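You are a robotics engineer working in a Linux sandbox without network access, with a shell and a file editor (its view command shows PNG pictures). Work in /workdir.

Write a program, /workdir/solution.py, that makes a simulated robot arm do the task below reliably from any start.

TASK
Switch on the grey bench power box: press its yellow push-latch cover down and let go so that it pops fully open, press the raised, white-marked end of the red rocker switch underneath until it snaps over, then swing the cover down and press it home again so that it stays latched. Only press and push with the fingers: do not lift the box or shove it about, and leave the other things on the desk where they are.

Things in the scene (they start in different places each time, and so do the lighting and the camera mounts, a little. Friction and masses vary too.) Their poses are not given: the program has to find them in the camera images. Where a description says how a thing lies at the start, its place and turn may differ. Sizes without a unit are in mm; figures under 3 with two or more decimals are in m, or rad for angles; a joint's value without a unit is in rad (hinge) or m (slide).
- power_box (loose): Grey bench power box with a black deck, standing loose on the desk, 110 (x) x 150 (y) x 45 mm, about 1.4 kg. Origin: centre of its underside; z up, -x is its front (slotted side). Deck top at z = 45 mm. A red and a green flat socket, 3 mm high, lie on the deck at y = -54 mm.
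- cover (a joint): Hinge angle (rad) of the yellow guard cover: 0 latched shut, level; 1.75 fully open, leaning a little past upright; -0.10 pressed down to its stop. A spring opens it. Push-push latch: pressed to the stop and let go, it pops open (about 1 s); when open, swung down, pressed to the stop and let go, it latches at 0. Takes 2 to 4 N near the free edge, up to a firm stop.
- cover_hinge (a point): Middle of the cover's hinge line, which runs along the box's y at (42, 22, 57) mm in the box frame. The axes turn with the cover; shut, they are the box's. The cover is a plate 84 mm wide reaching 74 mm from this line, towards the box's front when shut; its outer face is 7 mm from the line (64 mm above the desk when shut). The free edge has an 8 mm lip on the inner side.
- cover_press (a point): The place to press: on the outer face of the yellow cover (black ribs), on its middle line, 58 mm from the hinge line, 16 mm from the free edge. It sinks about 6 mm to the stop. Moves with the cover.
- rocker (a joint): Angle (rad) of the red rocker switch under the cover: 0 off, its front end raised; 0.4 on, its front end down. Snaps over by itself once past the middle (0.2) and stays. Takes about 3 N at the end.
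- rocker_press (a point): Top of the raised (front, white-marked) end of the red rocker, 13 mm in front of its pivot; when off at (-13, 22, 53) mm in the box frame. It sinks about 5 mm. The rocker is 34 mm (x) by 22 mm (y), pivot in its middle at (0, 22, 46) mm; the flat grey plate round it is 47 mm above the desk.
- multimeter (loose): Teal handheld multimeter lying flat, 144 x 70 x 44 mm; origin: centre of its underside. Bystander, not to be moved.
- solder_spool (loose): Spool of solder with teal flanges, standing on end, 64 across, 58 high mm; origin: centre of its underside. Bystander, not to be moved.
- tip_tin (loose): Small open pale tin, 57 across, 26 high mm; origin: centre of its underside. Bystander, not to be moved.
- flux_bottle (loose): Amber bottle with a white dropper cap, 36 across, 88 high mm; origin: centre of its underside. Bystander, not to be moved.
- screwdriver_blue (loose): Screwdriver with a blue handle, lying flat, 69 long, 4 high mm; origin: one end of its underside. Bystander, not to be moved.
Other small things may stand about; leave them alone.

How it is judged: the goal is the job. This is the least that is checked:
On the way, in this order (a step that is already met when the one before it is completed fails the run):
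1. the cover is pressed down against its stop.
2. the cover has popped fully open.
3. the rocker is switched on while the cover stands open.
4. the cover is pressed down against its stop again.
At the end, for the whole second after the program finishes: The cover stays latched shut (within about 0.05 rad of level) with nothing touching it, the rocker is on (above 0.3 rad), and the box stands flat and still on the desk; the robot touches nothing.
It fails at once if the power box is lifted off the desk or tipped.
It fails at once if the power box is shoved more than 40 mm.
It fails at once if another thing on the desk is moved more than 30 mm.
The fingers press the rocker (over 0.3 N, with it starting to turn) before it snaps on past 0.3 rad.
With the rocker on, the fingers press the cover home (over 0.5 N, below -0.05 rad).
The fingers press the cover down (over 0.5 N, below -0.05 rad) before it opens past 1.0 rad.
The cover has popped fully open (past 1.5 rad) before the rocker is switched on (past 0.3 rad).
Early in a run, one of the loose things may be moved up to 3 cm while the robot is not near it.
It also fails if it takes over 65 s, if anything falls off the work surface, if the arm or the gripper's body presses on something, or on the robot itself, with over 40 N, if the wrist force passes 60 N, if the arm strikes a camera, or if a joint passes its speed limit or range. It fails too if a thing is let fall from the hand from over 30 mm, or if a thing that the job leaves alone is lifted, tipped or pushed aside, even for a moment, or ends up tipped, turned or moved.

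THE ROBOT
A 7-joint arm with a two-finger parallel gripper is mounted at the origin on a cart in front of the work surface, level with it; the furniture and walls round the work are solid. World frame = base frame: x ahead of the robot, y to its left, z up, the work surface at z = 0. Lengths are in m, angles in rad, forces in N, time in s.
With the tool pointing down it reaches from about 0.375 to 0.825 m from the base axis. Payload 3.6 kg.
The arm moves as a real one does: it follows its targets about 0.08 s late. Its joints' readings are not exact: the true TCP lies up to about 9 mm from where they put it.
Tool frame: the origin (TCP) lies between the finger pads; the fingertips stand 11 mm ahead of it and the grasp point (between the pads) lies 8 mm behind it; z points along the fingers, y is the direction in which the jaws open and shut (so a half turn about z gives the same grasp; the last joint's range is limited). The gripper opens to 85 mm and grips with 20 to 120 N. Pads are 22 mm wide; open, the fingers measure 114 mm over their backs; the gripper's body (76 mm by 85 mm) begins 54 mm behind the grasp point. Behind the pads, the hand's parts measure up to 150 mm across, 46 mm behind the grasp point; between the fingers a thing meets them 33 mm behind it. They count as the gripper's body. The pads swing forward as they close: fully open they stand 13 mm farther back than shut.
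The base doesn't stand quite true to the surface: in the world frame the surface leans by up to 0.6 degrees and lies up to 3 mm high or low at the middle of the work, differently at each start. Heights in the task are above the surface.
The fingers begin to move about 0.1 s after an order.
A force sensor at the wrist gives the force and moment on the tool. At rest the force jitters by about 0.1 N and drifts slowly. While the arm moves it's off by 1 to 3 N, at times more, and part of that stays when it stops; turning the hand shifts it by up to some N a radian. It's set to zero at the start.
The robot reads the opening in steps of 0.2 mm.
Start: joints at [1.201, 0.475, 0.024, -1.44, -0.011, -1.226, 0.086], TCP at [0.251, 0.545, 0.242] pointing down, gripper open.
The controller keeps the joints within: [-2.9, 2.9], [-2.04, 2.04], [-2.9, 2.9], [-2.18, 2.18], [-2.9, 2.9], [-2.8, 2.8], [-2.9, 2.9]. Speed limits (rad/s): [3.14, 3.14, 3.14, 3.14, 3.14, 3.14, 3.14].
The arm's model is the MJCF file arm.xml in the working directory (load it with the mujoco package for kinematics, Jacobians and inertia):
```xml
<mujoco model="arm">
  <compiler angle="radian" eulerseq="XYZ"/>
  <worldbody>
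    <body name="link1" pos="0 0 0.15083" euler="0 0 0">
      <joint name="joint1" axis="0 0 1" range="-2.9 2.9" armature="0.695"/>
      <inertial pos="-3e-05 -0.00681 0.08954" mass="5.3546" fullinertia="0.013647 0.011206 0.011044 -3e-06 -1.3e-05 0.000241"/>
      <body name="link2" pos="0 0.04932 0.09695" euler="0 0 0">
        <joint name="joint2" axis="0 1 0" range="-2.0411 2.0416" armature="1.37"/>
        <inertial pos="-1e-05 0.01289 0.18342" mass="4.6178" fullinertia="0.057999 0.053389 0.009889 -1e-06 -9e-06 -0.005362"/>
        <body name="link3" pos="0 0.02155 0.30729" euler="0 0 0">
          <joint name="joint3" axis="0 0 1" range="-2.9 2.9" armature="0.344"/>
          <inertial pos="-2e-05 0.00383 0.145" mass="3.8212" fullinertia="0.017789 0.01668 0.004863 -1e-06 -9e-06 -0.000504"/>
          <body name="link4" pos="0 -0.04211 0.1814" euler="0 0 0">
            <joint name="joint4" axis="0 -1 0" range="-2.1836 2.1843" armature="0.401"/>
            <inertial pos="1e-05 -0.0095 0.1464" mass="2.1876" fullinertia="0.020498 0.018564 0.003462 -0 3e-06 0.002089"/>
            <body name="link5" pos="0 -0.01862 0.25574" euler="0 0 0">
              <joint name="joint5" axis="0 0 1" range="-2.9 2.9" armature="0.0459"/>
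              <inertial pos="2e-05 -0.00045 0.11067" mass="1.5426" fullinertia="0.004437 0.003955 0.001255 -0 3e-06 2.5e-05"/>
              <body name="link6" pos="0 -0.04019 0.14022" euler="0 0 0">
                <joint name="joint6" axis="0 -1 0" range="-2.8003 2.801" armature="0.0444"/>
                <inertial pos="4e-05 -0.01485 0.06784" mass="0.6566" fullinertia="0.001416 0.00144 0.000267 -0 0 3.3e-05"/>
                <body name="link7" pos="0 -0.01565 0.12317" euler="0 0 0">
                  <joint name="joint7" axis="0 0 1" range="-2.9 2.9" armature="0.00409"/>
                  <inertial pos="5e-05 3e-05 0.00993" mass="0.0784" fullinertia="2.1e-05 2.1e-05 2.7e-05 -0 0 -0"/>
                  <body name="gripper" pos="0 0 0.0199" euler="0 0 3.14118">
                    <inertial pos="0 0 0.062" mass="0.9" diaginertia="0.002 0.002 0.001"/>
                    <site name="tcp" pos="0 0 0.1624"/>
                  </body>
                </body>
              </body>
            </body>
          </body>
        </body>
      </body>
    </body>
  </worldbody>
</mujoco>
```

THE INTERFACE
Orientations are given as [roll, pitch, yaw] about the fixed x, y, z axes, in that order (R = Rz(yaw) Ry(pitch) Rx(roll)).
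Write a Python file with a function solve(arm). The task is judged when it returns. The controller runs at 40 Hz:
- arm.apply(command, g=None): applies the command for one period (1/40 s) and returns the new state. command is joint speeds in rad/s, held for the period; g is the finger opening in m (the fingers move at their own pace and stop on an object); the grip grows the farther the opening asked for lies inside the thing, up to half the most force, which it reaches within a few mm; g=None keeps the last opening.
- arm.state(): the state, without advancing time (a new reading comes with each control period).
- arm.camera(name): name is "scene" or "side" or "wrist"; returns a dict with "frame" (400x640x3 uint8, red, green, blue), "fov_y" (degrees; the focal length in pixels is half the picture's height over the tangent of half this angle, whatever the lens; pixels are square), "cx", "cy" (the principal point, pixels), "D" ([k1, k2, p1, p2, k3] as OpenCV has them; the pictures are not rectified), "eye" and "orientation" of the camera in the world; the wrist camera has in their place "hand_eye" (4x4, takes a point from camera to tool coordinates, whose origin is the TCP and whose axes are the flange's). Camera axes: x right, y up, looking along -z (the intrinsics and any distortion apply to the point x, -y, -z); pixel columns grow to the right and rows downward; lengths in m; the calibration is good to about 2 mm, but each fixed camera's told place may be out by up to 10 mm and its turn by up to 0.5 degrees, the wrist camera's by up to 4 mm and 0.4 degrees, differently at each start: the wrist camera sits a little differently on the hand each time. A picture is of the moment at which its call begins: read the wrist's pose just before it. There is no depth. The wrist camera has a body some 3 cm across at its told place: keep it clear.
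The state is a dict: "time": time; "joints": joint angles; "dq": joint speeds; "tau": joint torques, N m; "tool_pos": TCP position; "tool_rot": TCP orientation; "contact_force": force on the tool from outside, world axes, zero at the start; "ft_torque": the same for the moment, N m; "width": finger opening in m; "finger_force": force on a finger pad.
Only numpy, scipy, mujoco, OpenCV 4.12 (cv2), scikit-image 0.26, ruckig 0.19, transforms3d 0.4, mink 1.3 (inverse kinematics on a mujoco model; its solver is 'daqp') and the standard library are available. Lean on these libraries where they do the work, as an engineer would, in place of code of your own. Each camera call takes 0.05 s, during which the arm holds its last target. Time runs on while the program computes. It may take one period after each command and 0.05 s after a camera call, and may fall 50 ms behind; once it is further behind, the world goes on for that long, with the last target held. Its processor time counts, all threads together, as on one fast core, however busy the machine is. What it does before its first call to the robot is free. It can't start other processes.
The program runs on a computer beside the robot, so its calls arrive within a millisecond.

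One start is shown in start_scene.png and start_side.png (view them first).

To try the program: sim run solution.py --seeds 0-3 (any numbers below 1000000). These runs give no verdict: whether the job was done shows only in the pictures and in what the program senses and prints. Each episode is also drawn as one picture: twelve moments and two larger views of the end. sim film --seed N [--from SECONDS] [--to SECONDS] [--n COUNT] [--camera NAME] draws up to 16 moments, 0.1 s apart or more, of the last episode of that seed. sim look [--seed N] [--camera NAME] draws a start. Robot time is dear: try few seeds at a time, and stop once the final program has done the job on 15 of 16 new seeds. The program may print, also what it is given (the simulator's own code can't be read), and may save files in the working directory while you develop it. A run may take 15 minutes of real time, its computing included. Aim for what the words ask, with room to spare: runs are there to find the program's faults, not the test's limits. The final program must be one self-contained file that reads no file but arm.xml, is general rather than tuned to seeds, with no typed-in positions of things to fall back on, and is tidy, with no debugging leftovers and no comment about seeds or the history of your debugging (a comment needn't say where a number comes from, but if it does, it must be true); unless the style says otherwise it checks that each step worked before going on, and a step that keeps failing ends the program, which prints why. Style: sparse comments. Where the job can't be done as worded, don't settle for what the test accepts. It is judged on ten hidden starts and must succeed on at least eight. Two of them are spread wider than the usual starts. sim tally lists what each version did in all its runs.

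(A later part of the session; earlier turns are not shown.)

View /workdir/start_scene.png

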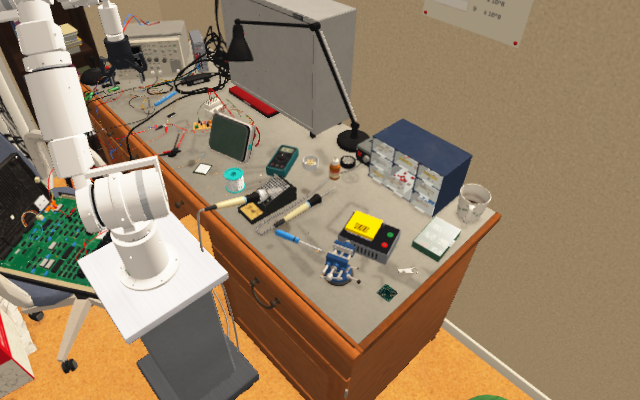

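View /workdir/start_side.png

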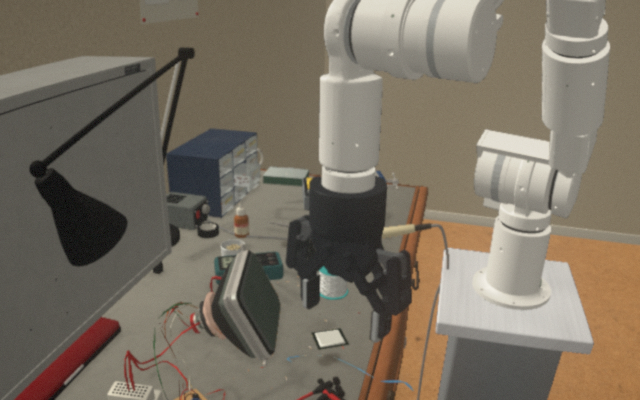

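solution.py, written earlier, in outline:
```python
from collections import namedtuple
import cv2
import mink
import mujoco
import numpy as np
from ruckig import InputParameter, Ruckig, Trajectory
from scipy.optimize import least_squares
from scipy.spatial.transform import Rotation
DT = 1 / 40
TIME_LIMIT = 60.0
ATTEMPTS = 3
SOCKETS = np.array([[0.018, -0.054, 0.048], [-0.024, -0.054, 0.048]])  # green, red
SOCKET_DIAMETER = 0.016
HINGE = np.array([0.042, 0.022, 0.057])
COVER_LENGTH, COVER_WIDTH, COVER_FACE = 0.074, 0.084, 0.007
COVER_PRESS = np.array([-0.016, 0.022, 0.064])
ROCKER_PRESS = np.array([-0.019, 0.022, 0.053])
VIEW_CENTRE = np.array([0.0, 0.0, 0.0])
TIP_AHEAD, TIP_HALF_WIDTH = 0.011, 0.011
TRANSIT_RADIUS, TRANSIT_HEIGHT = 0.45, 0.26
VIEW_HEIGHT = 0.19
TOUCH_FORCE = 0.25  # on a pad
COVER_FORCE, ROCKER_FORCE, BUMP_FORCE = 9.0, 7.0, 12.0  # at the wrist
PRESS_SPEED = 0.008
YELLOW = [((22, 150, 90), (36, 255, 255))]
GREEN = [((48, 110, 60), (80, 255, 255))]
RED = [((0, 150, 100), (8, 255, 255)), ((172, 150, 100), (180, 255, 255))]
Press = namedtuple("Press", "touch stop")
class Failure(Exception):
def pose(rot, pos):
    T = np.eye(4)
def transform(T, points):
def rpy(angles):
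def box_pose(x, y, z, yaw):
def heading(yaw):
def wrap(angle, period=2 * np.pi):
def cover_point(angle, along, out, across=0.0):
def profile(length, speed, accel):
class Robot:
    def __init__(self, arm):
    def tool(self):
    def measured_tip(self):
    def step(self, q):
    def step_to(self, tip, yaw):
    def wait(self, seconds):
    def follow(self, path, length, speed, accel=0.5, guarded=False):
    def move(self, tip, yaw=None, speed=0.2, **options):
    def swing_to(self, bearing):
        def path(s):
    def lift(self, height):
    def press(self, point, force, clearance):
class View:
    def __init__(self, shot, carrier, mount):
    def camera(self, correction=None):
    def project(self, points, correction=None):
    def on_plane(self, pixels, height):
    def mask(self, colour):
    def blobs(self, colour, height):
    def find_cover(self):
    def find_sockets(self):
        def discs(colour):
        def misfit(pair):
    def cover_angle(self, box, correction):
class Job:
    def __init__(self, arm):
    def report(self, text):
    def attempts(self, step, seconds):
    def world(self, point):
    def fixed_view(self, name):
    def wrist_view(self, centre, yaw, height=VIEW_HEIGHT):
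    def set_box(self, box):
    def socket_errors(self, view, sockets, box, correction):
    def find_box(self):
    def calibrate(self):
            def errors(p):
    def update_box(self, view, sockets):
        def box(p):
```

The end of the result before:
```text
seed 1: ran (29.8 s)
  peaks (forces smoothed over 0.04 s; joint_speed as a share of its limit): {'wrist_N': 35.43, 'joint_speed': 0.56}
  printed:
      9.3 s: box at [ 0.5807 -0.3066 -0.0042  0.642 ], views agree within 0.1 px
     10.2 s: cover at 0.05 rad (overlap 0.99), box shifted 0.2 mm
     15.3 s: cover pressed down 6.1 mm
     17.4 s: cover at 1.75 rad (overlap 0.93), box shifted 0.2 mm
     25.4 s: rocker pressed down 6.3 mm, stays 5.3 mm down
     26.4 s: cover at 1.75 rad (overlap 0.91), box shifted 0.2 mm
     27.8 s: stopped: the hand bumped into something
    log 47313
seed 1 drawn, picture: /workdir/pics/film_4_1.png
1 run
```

```bash
cd /workdir; sim film --seed 1 --from 26.8 --to 28.3 --n 12 --camera wrist; cat > lg.py <<'E'
import pickle,sys,numpy as np
np.set_printoptions(precision=2,suppress=True,linewidth=160,threshold=100000)
log,shots=pickle.load(open(f'data/run_{sys.argv[1]}.pkl','rb'))
a,b=map(float,sys.argv[2:4]);k=int(sys.argv[4])
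A=np.array([[s['time'],*(1000*s['tool_pos']),*s['contact_force'],s['finger_force'],*s['ft_torque']] for c,s in log])
print(A[(A[:,0]>a)&(A[:,0]<b)][::k])
E
python lg.py 47313 26.3 28.3 2
```

View /workdir/pics/part_3_1.png

```text
picture: /workdir/pics/part_3_1.png
[[  26.32  544.8  -336.43  202.84   -1.15   -0.77    0.06    0.     -0.03    0.02    0.  ]
 [  26.38  544.33 -337.03  202.78   -1.28   -0.32   -0.25    0.      0.01    0.02    0.01]
 [  26.48  543.37 -338.39  202.7    -1.27   -0.11   -0.26    0.      0.01    0.04    0.  ]
 [  26.52  542.9  -339.14  202.67   -1.41   -0.65   -0.07    0.      0.01    0.01    0.01]
 [  26.57  542.48 -339.92  202.66   -1.33   -0.43   -0.26    0.      0.02    0.02   -0.01]
 [  26.62  542.31 -340.56  202.57   -2.03   -1.29   -0.05    0.     -0.06    0.07    0.01]
 [  26.68  543.59 -339.06  202.12   -1.95   -1.15    0.25    0.     -0.03    0.04    0.  ]
 [  26.73  545.69 -336.49  201.39   -2.22   -0.95    0.38    0.     -0.03    0.04    0.  ]
 [  26.77  548.75 -333.06  200.32   -1.92   -1.05    0.86    0.     -0.02    0.06    0.02]
 [  26.82  552.93 -328.75  198.96   -2.9    -0.9     0.62    0.     -0.03    0.03    0.01]
 [  26.88  557.92 -323.55  197.31   -2.73   -0.5     0.49    0.     -0.01    0.04    0.  ]
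 [  26.93  563.71 -317.48  195.34   -1.57   -0.31    1.67    0.     -0.01    0.02    0.02]
 [  26.98  570.18 -310.67  193.12   -2.03   -0.37    0.97    0.     -0.02    0.04    0.02]
 [  27.02  577.03 -303.4   190.73   -1.55    0.26    0.94    0.      0.      0.02   -0.01]
 [  27.07  583.96 -296.04  188.29   -1.65    0.17    0.13    0.      0.02    0.01   -0.  ]
 [  27.12  590.85 -288.75  185.86   -1.99   -0.89    1.26    0.      0.01    0.02   -0.01]
 [  27.18  597.68 -281.56  183.44   -1.34    0.1    -0.12    0.      0.01    0.03   -0.  ]
 [  27.23  603.77 -277.02  182.01   -7.51   -6.63   13.47    7.02   -0.7     1.27    0.06]
 [  27.27  609.22 -273.56  181.93   -8.92   -1.2    21.53   10.53   -0.03    1.51    0.07]
 [  27.32  615.91 -268.3   181.71   -6.26   -1.44   26.66   13.07    0.06    1.02    0.03]
 [  27.38  622.24 -262.89  181.32   -4.16   -1.36   28.47   13.9    -0.09    0.53    0.02]
 [  27.43  627.35 -258.51  180.74   -1.65   -2.22   28.77   14.4    -0.21    0.13   -0.  ]
 [  27.48  631.92 -255.22  180.08   -1.92   -1.14   28.6    14.73   -0.04    0.06   -0.02]
 [  27.52  635.75 -252.04  179.38   -0.03   -2.72   29.07   14.53   -0.16   -0.23   -0.01]
 [  27.57  638.63 -248.85  178.71    2.64   -2.92   26.93   13.98   -0.47   -0.66   -0.03]
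 [  27.62  640.05 -247.31  178.38    3.18   -4.44   26.06   13.81   -0.64   -0.8    -0.03]
 [  27.68  640.52 -246.95  178.28    2.97   -4.39   26.14   13.89   -0.62   -0.79   -0.01]
 [  27.73  640.3  -247.66  178.33    2.13   -2.86   27.77   14.53   -0.33   -0.65   -0.01]
 [  27.77  639.53 -249.07  178.48   -0.37   -1.64   30.25   15.4    -0.03   -0.34   -0.  ]
 [  27.82  639.74 -249.88  178.35   -1.4     1.3    35.71   17.78    0.52   -0.15    0.01]
 [  27.88  641.02 -249.12  177.93   -1.72    1.1    35.76   18.05    0.56   -0.14    0.03]
 [  27.93  644.19 -246.61  177.17    0.47    1.49   34.56   17.27    0.66   -0.57    0.01]
 [  27.98  645.1  -244.86  176.97    1.35   -7.17   30.71   15.41   -0.47   -0.6    -0.03]
 [  28.02  645.66 -242.96  176.69    5.6    -2.84   28.59   15.59   -0.26   -1.24   -0.04]
 [  28.07  644.35 -243.54  176.98    3.78   -3.32   28.7    15.64   -0.47   -1.     -0.04]
 [  28.12  642.2  -244.65  177.77    2.85   -4.78   20.03   11.86   -0.77   -0.66   -0.03]
 [  28.18  638.66 -246.72  179.26   -1.68   -2.95    9.69    6.48   -0.54    0.04    0.02]
 [  28.23  633.88 -249.19  181.64   -1.96   -3.17   -0.43    2.74   -0.84    0.24    0.02]
 [  28.27  633.44 -246.05  184.73   -4.41   -3.83   -0.31    0.     -0.17    0.22   -0.  ]]
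```

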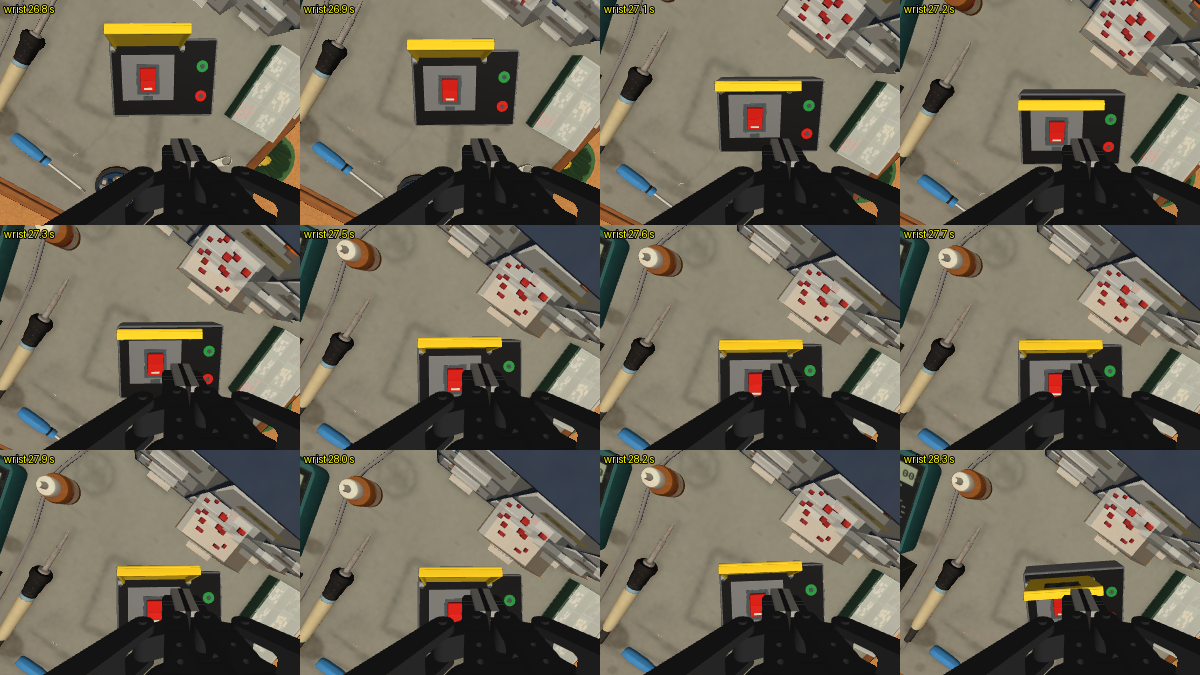

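```bash
cd /workdir; python lg.py 47313 15.2 16.2 1; cat solution.py > ex3.py; cat >> ex3.py <<'E'

def solve(arm):
    class A:
        g=0.0
        state=staticmethod(arm.state); camera=staticmethod(arm.camera)
        def apply(s,c,g=None): return arm.apply(c,s.g)
    a=A()
    job=Job(a); job.find_box(); job.calibrate(); job.open_cover(); r=job.robot
    for x,y,dyaw,g in [(55,22,0,0),(55,48,0,0),(55,22,0,.008),(55,22,.5,0),(75,22,0,0),(30,22,0,0),(55,22,0,0.03)]:
        a.g=g
        p=job.world([x/1000,y/1000,0])
        r.move(p+[0,0,.205]);r.move(p+[0,0,.195],job.hand_yaw+dyaw); rest=r.wait(.3)
        while r.tip[2]>p[2]+.122 and r.state['finger_force']<.1 and np.linalg.norm(r.state['contact_force']-rest)<3:
            r.step_to(r.tip-[0,0,.02*DT],r.yaw)
        m=transform(np.linalg.inv(box_pose(*job.box)),r.measured_tip()-[0,0,job.touch_offset])
        print(r.state['time'],x,y,dyaw,g,'->',(1000*m).round(1),r.state['finger_force'],(r.state['contact_force']-rest).round(1))
        r.step_to(r.tip+[0,0,.001],r.yaw)
        r.move(p+[0,0,.205],speed=.3,accel=1.5)
        if r.state['time']>58: break
    job.inspect()
E
sim run ex3.py --seeds 1
```

```text
[[  15.22  554.64 -298.91   65.82   -6.61    0.03   11.91    6.04    0.14    0.99    0.01]
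 [  15.25  554.64 -298.91   65.81   -6.66    0.1    11.91    6.1     0.15    0.98    0.02]
 [  15.28  554.65 -298.92   65.81   -6.75    0.17   11.99    6.12    0.15    0.98    0.02]
 [  15.3   554.65 -298.91   65.81   -6.8     0.11   11.96    6.1     0.15    1.      0.02]
 [  15.32  554.65 -298.91   65.81   -6.63    0.06   12.05    6.13    0.15    0.99    0.02]
 [  15.35  554.65 -298.91   65.81   -6.63    0.12   12.11    6.12    0.15    0.98    0.02]
 [  15.38  554.65 -298.91   65.81   -6.68    0.01   12.02    6.12    0.15    0.98    0.03]
 [  15.4   554.64 -298.92   65.8    -6.6     0.11   12.04    6.13    0.17    0.99    0.03]
 [  15.43  554.64 -298.92   65.8    -6.6     0.05   12.05    6.12    0.17    0.99    0.03]
 [  15.45  554.61 -298.88   65.82   -5.82   -0.38   11.77    6.01    0.1     0.81    0.  ]
 [  15.47  554.41 -298.74   65.99   -1.99   -2.12    8.67    4.63   -0.23    0.06    0.  ]
 [  15.5   554.47 -298.64   66.74   -1.27   -1.85   -0.44    0.8    -0.29    0.09   -0.01]
 [  15.53  553.49 -298.04   68.81   -1.17   -0.24   -2.4     0.12   -0.02   -0.07    0.01]
 [  15.55  552.18 -297.27   72.7    -1.79    0.11   -3.13    0.      0.02    0.01    0.  ]
 [  15.57  550.82 -296.65   78.62   -2.29   -0.13   -3.27    0.      0.03    0.02    0.  ]
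 [  15.6   550.43 -296.55   86.3    -2.81   -0.24   -2.86    0.      0.03    0.06    0.01]
 [  15.62  550.71 -296.7    95.52   -2.82   -0.46   -2.08    0.     -0.01    0.03    0.01]
 [  15.65  551.16 -296.85  105.84   -2.4    -0.08   -1.6     0.      0.01    0.      0.01]
 [  15.68  551.64 -297.04  116.85   -2.42    0.39   -1.61    0.     -0.01   -0.01    0.  ]
 [  15.7   552.14 -297.26  128.16   -1.91   -1.7    -1.72    0.     -0.01    0.     -0.01]
 [  15.72  552.6  -297.47  139.49   -1.41   -0.23   -0.94    0.      0.     -0.      0.  ]
 [  15.75  553.05 -297.63  150.51   -1.04    0.88   -1.28    0.     -0.01    0.     -0.  ]
 [  15.78  553.45 -297.78  160.9    -0.99   -0.16   -0.8     0.      0.      0.02    0.  ]
 [  15.8   553.8  -297.89  170.3    -1.02   -0.48    0.55    0.     -0.01    0.01    0.01]
 [  15.82  554.09 -297.94  178.41   -1.06   -0.38    1.42    0.     -0.02    0.01    0.01]
 [  15.85  554.31 -297.91  185.01   -1.57   -0.7     2.77    0.     -0.      0.02   -0.01]
 [  15.88  554.46 -297.8   190.04   -1.58   -1.      2.31    0.      0.      0.01    0.01]
 [  15.9   554.52 -297.63  193.53   -1.08   -0.69    1.22    0.     -0.02    0.      0.  ]
 [  15.93  554.47 -297.38  195.7    -0.92   -0.43    1.59    0.     -0.      0.      0.01]
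 [  15.95  554.34 -297.09  196.91   -1.11   -0.68    1.11    0.     -0.      0.03    0.01]
 [  15.97  554.21 -296.82  197.5    -1.24   -0.68    0.56    0.      0.      0.04   -0.01]
 [  16.    554.11 -296.61  197.78   -1.18   -0.75    0.19    0.      0.01    0.01   -0.01]
 [  16.02  554.03 -296.46  197.95   -1.47   -0.36    0.01    0.      0.02   -0.      0.  ]
 [  16.05  554.   -296.39  198.15   -1.44   -0.5    -0.24    0.      0.01    0.      0.01]
 [  16.07  554.03 -296.39  198.39   -1.55   -0.66   -0.38    0.      0.02    0.02   -0.01]
 [  16.1   554.09 -296.47  198.69   -1.56   -0.75   -0.19    0.      0.      0.     -0.01]
 [  16.12  554.19 -296.55  199.02   -1.52   -0.71   -0.28    0.     -0.01    0.02   -0.  ]
 [  16.15  554.28 -296.64  199.37   -1.33   -0.47   -0.01    0.      0.01    0.01    0.  ]
 [  16.18  554.37 -296.73  199.71   -1.6    -0.21    0.09    0.      0.02    0.01    0.01]]
seed 1: ran (39.83 s)
  peaks (forces smoothed over 0.04 s; joint_speed as a share of its limit): {'wrist_N': 13.12, 'joint_speed': 0.56}
  printed:
      9.3 s: box at [ 0.5807 -0.3066 -0.0042  0.642 ], views agree within 0.1 px
     10.2 s: cover at 0.05 rad (overlap 0.99), box shifted 0.2 mm
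     15.3 s: cover pressed down 6.1 mm
     17.4 s: cover at 1.75 rad (overlap 0.93), box shifted 0.2 mm
    20.125 55 22 0 0 -> [ 51.7  18.1 179.7] 0.24567623622715473 [-0.3  0.4  0.7]
    22.875 55 48 0 0 -> [ 51.9  44.  177.2] 0.33759827725589275 [0.  0.2 0.6]
    25.5 55 22 0 0.008 -> [ 51.7  18.  179.8] 1.6693495586514473 [-0.3  0.3  2.9]
    28.05 55 22 0.5 0 -> [ 51.9  18.2 178.2] 1.3416941977720853 [0.  0.2 2.1]
    31.225 75 22 0 0 -> [ 71.8  18.  175.8] 1.4711202343460172 [-0.1  0.4  2.7]
    34.0 30 22 0 0 -> [ 26.7  18.2 180.2] 0.5769713362678885 [ 0.  -0.6  1.2]
    36.725 55 22 0 0.03 -> [ 51.6  18.  177.7] 0.3693424165248871 [0.1 0.3 0.6]
     38.5 s: cover at 1.75 rad (overlap 0.91), box shifted 0.1 mm
seed 1 drawn, picture: /workdir/pics/film_5_1.png
1 run
```

```bash
cd /workdir; cat solution.py > ex4.py; cat >> ex4.py <<'E'

def solve(arm):
    job=Job(arm); job.find_box(); job.calibrate(); job.open_cover(); r=job.robot
    def probe(a,b):
        a,b=[job.world(np.array(v)/1000) for v in (a,b)]
        r.move(a,speed=.25); rest=r.wait(.15); d=(b-a)/np.linalg.norm(b-a)
        while (b-r.tip)@d>0 and r.state['finger_force']<.08 and np.linalg.norm(r.state['contact_force']-rest)<3:
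            r.step_to(r.tip+d*.028*DT,r.yaw)
        B=box_pose(*job.box)
        m=transform(np.linalg.inv(B),r.measured_tip()-[0,0,job.touch_offset])
        print(round(r.state['time'],1),'dir',(B[:3,:3].T@d).round(),'at',(1000*m).round(1),round(r.state['finger_force'],2),(B[:3,:3].T@(r.state['contact_force']-rest)).round(1))
        r.move(a,speed=.3,accel=1.5)
    go=lambda *v:r.move(job.world(np.array(v)/1000),speed=.25)
    go(-30,22,205)
    probe((55,22,200),(55,22,140))
    probe((95,22,190),(95,22,150))
    probe((115,22,190),(115,22,150))
    go(130,22,190)
    for z in (165,140,110): probe((130,22,z),(65,22,z))
    go(130,22,205);go(-20,22,205)
    for z in (165,135): probe((-20,22,z),(50,22,z))
    go(-20,22,205)
    job.inspect()
E
sim run ex4.py --seeds 2
```

```text
seed 2: ran (43.4 s)
  peaks (forces smoothed over 0.04 s; joint_speed as a share of its limit): {'wrist_N': 13.96, 'joint_speed': 0.57}
  printed:
      8.8 s: box at [ 0.4879 -0.2536 -0.0048  2.04  ], views agree within 0.1 px
      9.7 s: cover at 0.00 rad (overlap 0.98), box shifted 0.2 mm
     14.8 s: cover pressed down 5.7 mm
     17.0 s: cover at 1.75 rad (overlap 0.91), box shifted 0.1 mm
    19.9 dir [ 0.  0. -1.] at [ 54.4  23.5 179.5] 1.73 [0.9 0.5 3. ]
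    21.8 dir [ 0.  0. -1.] at [ 94.4  23.5 173. ] 0.3 [-0.6  0.1  0.5]
    24.3 dir [ 0.  0. -1.] at [114.3  23.5 151.8] 0.0 [ 0.  -0.1 -0.1]
    27.2 dir [-1.  0.  0.] at [ 97.2  23.5 165.3] 0.19 [ 0.4 -0.1 -0.2]
    29.6 dir [-1.  0.  0.] at [ 97.2  23.6 140.3] 0.13 [ 0.3 -0.6 -0. ]
    31.7 dir [-1.  0.  0.] at [104.3  23.4 110.3] 0.0 [1.9 0.  3.9]
    36.7 dir [1. 0. 0.] at [ 21.4  23.6 165.4] 0.42 [-0.2  0.4  0.3]
    39.5 dir [1. 0. 0.] at [ 20.9  23.6 135.5] 0.0 [-3.3 -0.5 -2.2]
     42.0 s: cover at 1.75 rad (overlap 0.91), box shifted 0.8 mm
seed 2 drawn, picture: /workdir/pics/film_6_2.png
1 run
```

```bash
cd /workdir; python - <<'E'
s=open('ex4.py').read()
a=s.index("    go(-30,22,205)")
s=s[:a]+'''    go(-30,22,205);go(112,22,205)
    for z in (134,129,125,121,117,113,108): probe((112,22,z),(88,22,z))
    go(115,22,195)
    go(60,120,195);probe((60,120,165),(60,40,165));go(60,120,195)
    go(60,-70,195);probe((60,-70,165),(60,0,165));go(60,-70,195)
    job.inspect()
'''
s=s.replace(".028*DT",".02*DT").replace("<3:","<1.6:")
open('ex5.py','w').write(s)
E
sim run ex5.py --seeds 3
```

```text
seed 3: ran (47.5 s)
  peaks (forces smoothed over 0.04 s; joint_speed as a share of its limit): {'wrist_N': 12.08, 'joint_speed': 0.55}
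  printed:
      8.9 s: box at [ 0.4233 -0.2245 -0.0037  1.517 ], views agree within 0.1 px
      9.9 s: cover at 0.00 rad (overlap 0.98), box shifted 0.0 mm
     15.3 s: cover pressed down 5.8 mm
     17.6 s: cover at 1.75 rad (overlap 0.91), box shifted 0.2 mm
    21.5 dir [-1.  0.  0.] at [ 97.5  20.9 135.1] 0.0 [ 1.7 -0.3  1.1]
    22.9 dir [-1.  0.  0.] at [100.3  21.  130. ] 0.0 [ 1.3 -0.4  0.8]
    24.4 dir [-1.  0.  0.] at [100.7  20.9 125.9] 0.0 [ 1.7 -0.3  0.2]
    26.3 dir [-1.  0.  0.] at [ 88.9  20.8 122.2] 0.0 [ 0.7 -0.3  0.1]
    28.4 dir [-1.  0.  0.] at [ 88.9  20.8 118.2] 0.0 [0.9 0.2 0.7]
    29.9 dir [-1.  0.  0.] at [ 99.6  21.3 114. ] 0.0 [ 1.5 -0.4  1.6]
    31.1 dir [-1.  0.  0.] at [105.9  22.1 108.5] 0.0 [ 1.7 -0.8  2.6]
    37.3 dir [ 0. -1.  0.] at [ 59.2  56.4 166.3] 0.31 [0.3 0.3 0.4]
    43.8 dir [0. 1. 0.] at [ 59.2  -8.2 166.4] 0.09 [-0.1  0.  -0.2]
     46.1 s: cover at 1.75 rad (overlap 0.91), box shifted 0.1 mm
seed 3 drawn, picture: /workdir/pics/film_7_3.png
1 run
```

```bash
cd /workdir; python lg.py 47313 20.4 25.6 3; python - <<'E'
import pickle,numpy as np,cv2
log,shots=pickle.load(open('data/run_47313.pkl','rb'))
q0=shots[0][1]['joints'];Q=q0+np.cumsum([c for c,s in log],0)/40;M=np.array([s['joints'] for c,s in log]);t=np.array([s['time'] for c,s in log])
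E=(Q[:-3]+Q[1:-2])/2*0+0.8*Q[1:-2]+.2*Q[:-3]-M[3:]
im=np.full((7*130,1500,3),255,np.uint8)
for j in range(7):
    for v in(-.005,0,.005):cv2.line(im,(0,int(65+130*j-v*6000)),(1500,int(65+130*j-v*6000)),(200,200,200))
    cv2.polylines(im,[np.c_[t[3:]*52,65+130*j-np.clip(E[:,j],-.01,.01)*6000].astype(np.int32)],0,(0,0,200))
cv2.imwrite('m.png',im)
E
for s in $(seq 100 139); do sim look --seed $s --camera scene; done > looks.txt; python - <<'E'
import pickle,cv2,numpy as np
from solution import *
c=pickle.load(open('data/probe.pkl','rb'))['scene'];P=[];I=[]
for l in open('looks.txt'):
    im=cv2.imread(l.split()[-1]);c['frame']=im[:,:,::-1].copy();I.append(im[130:300,270:470])
    p=View(c,np.eye(4),pose(rpy(c['orientation']),c['eye'])).find_cover();P.append(p)
print([i for i,p in enumerate(P) if p is None]);P=np.array([p for p in P if p is not None]);print(np.sort(P[:,0]).round(2),np.sort(P[:,1]).round(2))
cv2.imwrite('m2.png',np.vstack([np.hstack(I[i:i+8]) for i in range(0,40,8)]))
E
```

View /workdir/m.png

View /workdir/m2.png

```text
[[  20.43  552.27 -301.25   65.41   -0.98   -0.22   -0.25    0.      0.      0.01   -0.01]
 [  20.5   552.29 -301.06   64.81   -1.2    -0.41   -0.04    0.      0.01    0.01    0.01]
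 [  20.57  552.38 -300.79   64.2    -1.32   -0.66    0.06    0.      0.01    0.03   -0.  ]
 [  20.65  552.44 -300.59   63.58   -1.31   -0.56    0.02    0.     -0.01    0.01   -0.02]
 [  20.73  552.43 -300.48   62.98   -1.29   -0.75    0.25    0.      0.      0.     -0.02]
 [  20.8   552.43 -300.42   62.38   -1.36   -0.74    0.12    0.      0.01    0.02   -0.  ]
 [  20.88  552.42 -300.36   61.78   -1.59   -0.88    0.01    0.      0.      0.02   -0.01]
 [  20.95  552.42 -300.39   61.33   -2.01   -0.8     1.97    0.98   -0.02    0.13   -0.01]
 [  21.02  552.33 -300.48   60.92   -2.72   -0.43    4.03    1.95   -0.01    0.3    -0.02]
 [  21.1   552.23 -300.58   60.2    -2.93   -1.52    2.7     1.28   -0.18    0.33   -0.02]
 [  21.18  552.11 -300.69   59.65   -3.97   -1.73    3.48    1.63   -0.21    0.49    0.01]
 [  21.25  552.35 -300.56   58.83   -1.91   -0.8     0.77    0.47   -0.06    0.13    0.01]
 [  21.32  552.43 -300.51   58.06   -1.23   -0.4    -0.01    0.      0.01    0.02   -0.01]
 [  21.4   552.41 -300.45   57.41   -1.44   -0.54    0.18    0.      0.01    0.04   -0.01]
 [  21.48  552.42 -300.42   56.85   -1.22   -0.34    0.13    0.     -0.01    0.02    0.01]
 [  21.55  552.42 -300.43   56.29   -1.42   -0.23    0.26    0.      0.01    0.01    0.01]
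 [  21.62  552.43 -300.42   55.73   -1.33   -0.6     0.14    0.07   -0.      0.01    0.  ]
 [  21.7   552.48 -300.45   55.46   -2.25    0.31    4.62    2.15    0.2     0.18    0.01]
 [  21.77  552.5  -300.48   55.32   -3.34    1.14    8.67    4.28    0.36    0.38    0.03]
 [  21.85  552.52 -300.48   55.27   -3.86    1.43    9.88    4.84    0.4     0.47    0.03]
 [  21.93  552.52 -300.49   55.27   -3.97    1.43    9.96    4.95    0.41    0.47    0.02]
 [  22.    552.52 -300.48   55.27   -3.95    1.49   10.13    4.96    0.4     0.48    0.01]
 [  22.07  552.52 -300.48   55.27   -3.95    1.51   10.08    4.96    0.4     0.49    0.01]
 [  22.15  552.44 -300.44   55.31   -1.55    0.41    8.74    4.3     0.18    0.04    0.  ]
 [  22.23  552.44 -300.43   55.6    -0.73   -0.42    1.8     0.9     0.04   -0.03    0.  ]
 [  22.3   550.89 -300.14   57.65   -0.78   -0.32   -0.15    0.     -0.01    0.02   -0.01]
 [  22.38  551.06 -301.26   61.16   -1.19   -0.85    0.34    0.     -0.     -0.     -0.01]
 [  22.45  551.42 -302.72   63.22   -1.01   -0.52    0.22    0.      0.01   -0.01    0.01]
 [  22.52  551.27 -303.89   64.16   -1.32   -0.57    0.22    0.      0.01    0.01   -0.01]
 [  22.6   551.02 -305.1    64.84   -1.15   -0.05    0.35    0.      0.     -0.      0.  ]
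 [  22.68  551.13 -305.53   65.36   -1.05   -0.36    0.18    0.      0.02    0.01    0.01]
 [  22.75  551.34 -305.62   65.75   -1.16   -0.44    0.02    0.      0.01    0.02    0.  ]
 [  22.82  551.39 -305.71   65.94   -1.23   -0.37    0.08    0.     -0.01    0.04    0.01]
 [  22.9   551.39 -305.72   65.93   -1.11   -0.37    0.11    0.      0.      0.01    0.01]
 [  22.98  551.98 -305.47   65.93   -1.12   -0.44    0.25    0.     -0.01    0.01    0.01]
 [  23.05  553.07 -304.81   65.94   -1.36   -0.26   -0.23    0.      0.01    0.01   -0.  ]
 [  23.12  553.55 -303.79   65.49   -1.47   -0.39   -0.41    0.      0.01    0.01   -0.01]
 [  23.2   553.16 -302.46   64.64   -0.92   -0.28    0.03    0.     -0.      0.02   -0.01]
 [  23.27  552.89 -301.53   63.93   -1.36   -0.35    0.12    0.      0.01    0.01   -0.01]
 [  23.35  552.75 -300.92   63.41   -1.59   -0.58    0.22    0.      0.      0.01    0.02]
 [  23.43  552.7  -300.56   63.04   -1.27   -0.36    0.08    0.     -0.      0.02   -0.01]
 [  23.5   552.7  -300.37   62.75   -1.33   -0.56   -0.      0.     -0.01    0.02    0.  ]
 [  23.57  552.71 -300.27   62.5    -1.3    -0.45    0.18    0.      0.02    0.02    0.01]
 [  23.65  552.69 -300.22   61.92   -1.66   -0.47    0.22    0.     -0.      0.02   -0.01]
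 [  23.73  552.43 -300.09   60.81   -1.65   -0.56   -0.09    0.      0.01    0.01    0.  ]
 [  23.8   552.23 -300.     59.71   -1.15   -0.68    0.15    0.      0.01    0.01   -0.  ]
 [  23.88  552.11 -299.95   58.71   -1.19   -0.33    0.17    0.     -0.01    0.02   -0.  ]
 [  23.95  552.05 -299.94   57.82   -1.22   -0.1     0.11    0.      0.01    0.01   -0.  ]
 [  24.02  552.05 -299.92   57.02   -1.15   -0.18   -0.      0.      0.01    0.01   -0.  ]
 [  24.1   552.06 -299.93   56.3    -1.49   -0.55    0.12    0.      0.02    0.01    0.  ]
 [  24.18  552.09 -299.94   55.64   -1.42   -0.32    1.3     0.48    0.02    0.01    0.01]
 [  24.25  552.14 -299.99   55.42   -2.49    0.58    5.91    2.83    0.21    0.23    0.02]
 [  24.32  552.15 -299.99   55.4    -2.95    0.98    6.45    3.1     0.26    0.3     0.02]
 [  24.4   552.16 -299.98   55.4    -2.95    0.89    6.35    3.1     0.28    0.31    0.02]
 [  24.48  552.16 -299.98   55.4    -3.05    0.79    6.34    3.1     0.27    0.31    0.01]
 [  24.55  552.15 -299.99   55.39   -2.97    0.93    6.3     3.1     0.27    0.31    0.03]
 [  24.62  551.94 -299.88   55.91    0.4    -1.55   -1.54    0.     -0.1    -0.13   -0.  ]
 [  24.7   548.24 -298.21   61.81   -1.53    1.26   -2.25    0.      0.07    0.04   -0.01]
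 [  24.77  549.07 -298.57   75.14    0.23    0.04   -1.8     0.     -0.01    0.01   -0.  ]
 [  24.85  549.59 -298.86   92.19   -1.14   -0.23    0.24    0.      0.      0.01    0.  ]
 [  24.93  549.79 -298.94  111.     -0.84   -0.53   -0.18    0.     -0.01    0.01    0.01]
 [  25.    549.96 -299.01  129.95   -0.27   -1.06   -0.52    0.      0.01    0.01    0.02]
 [  25.07  550.03 -299.07  148.77   -0.92   -0.66    0.82    0.      0.      0.03   -0.  ]
 [  25.15  550.24 -299.17  166.72   -0.25    0.14    0.67    0.      0.01    0.01   -0.  ]
 [  25.23  550.45 -299.26  181.48   -1.23   -0.69    0.9     0.      0.      0.02   -0.01]
 [  25.3   550.5  -299.28  191.77   -1.06   -0.2     0.95    0.      0.01    0.01    0.  ]
 [  25.38  550.78 -299.42  198.02   -1.53   -0.04    0.63    0.     -0.      0.02   -0.  ]
 [  25.45  550.94 -299.49  200.4    -1.3    -0.67    0.26    0.      0.      0.01   -0.  ]
 [  25.52  550.98 -299.49  200.9    -1.29   -0.45   -0.19    0.      0.01    0.03    0.01]]
[]
[0.43 0.44 0.45 0.47 0.48 0.48 0.49 0.5  0.5  0.51 0.51 0.51 0.51 0.51
 0.51 0.52 0.52 0.52 0.53 0.53 0.53 0.54 0.54 0.54 0.55 0.55 0.56 0.57
 0.57 0.57 0.57 0.59 0.6  0.6  0.6  0.6  0.61 0.61 0.61 0.64] [-0.38 -0.36 -0.35 -0.35 -0.35 -0.34 -0.32 -0.32 -0.31 -0.31 -0.31 -0.3
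 -0.3  -0.3  -0.29 -0.29 -0.29 -0.28 -0.28 -0.28 -0.28 -0.27 -0.27 -0.26
 -0.26 -0.26 -0.25 -0.25 -0.25 -0.25 -0.24 -0.23 -0.23 -0.22 -0.22 -0.21
 -0.2  -0.2  -0.19 -0.17]
```

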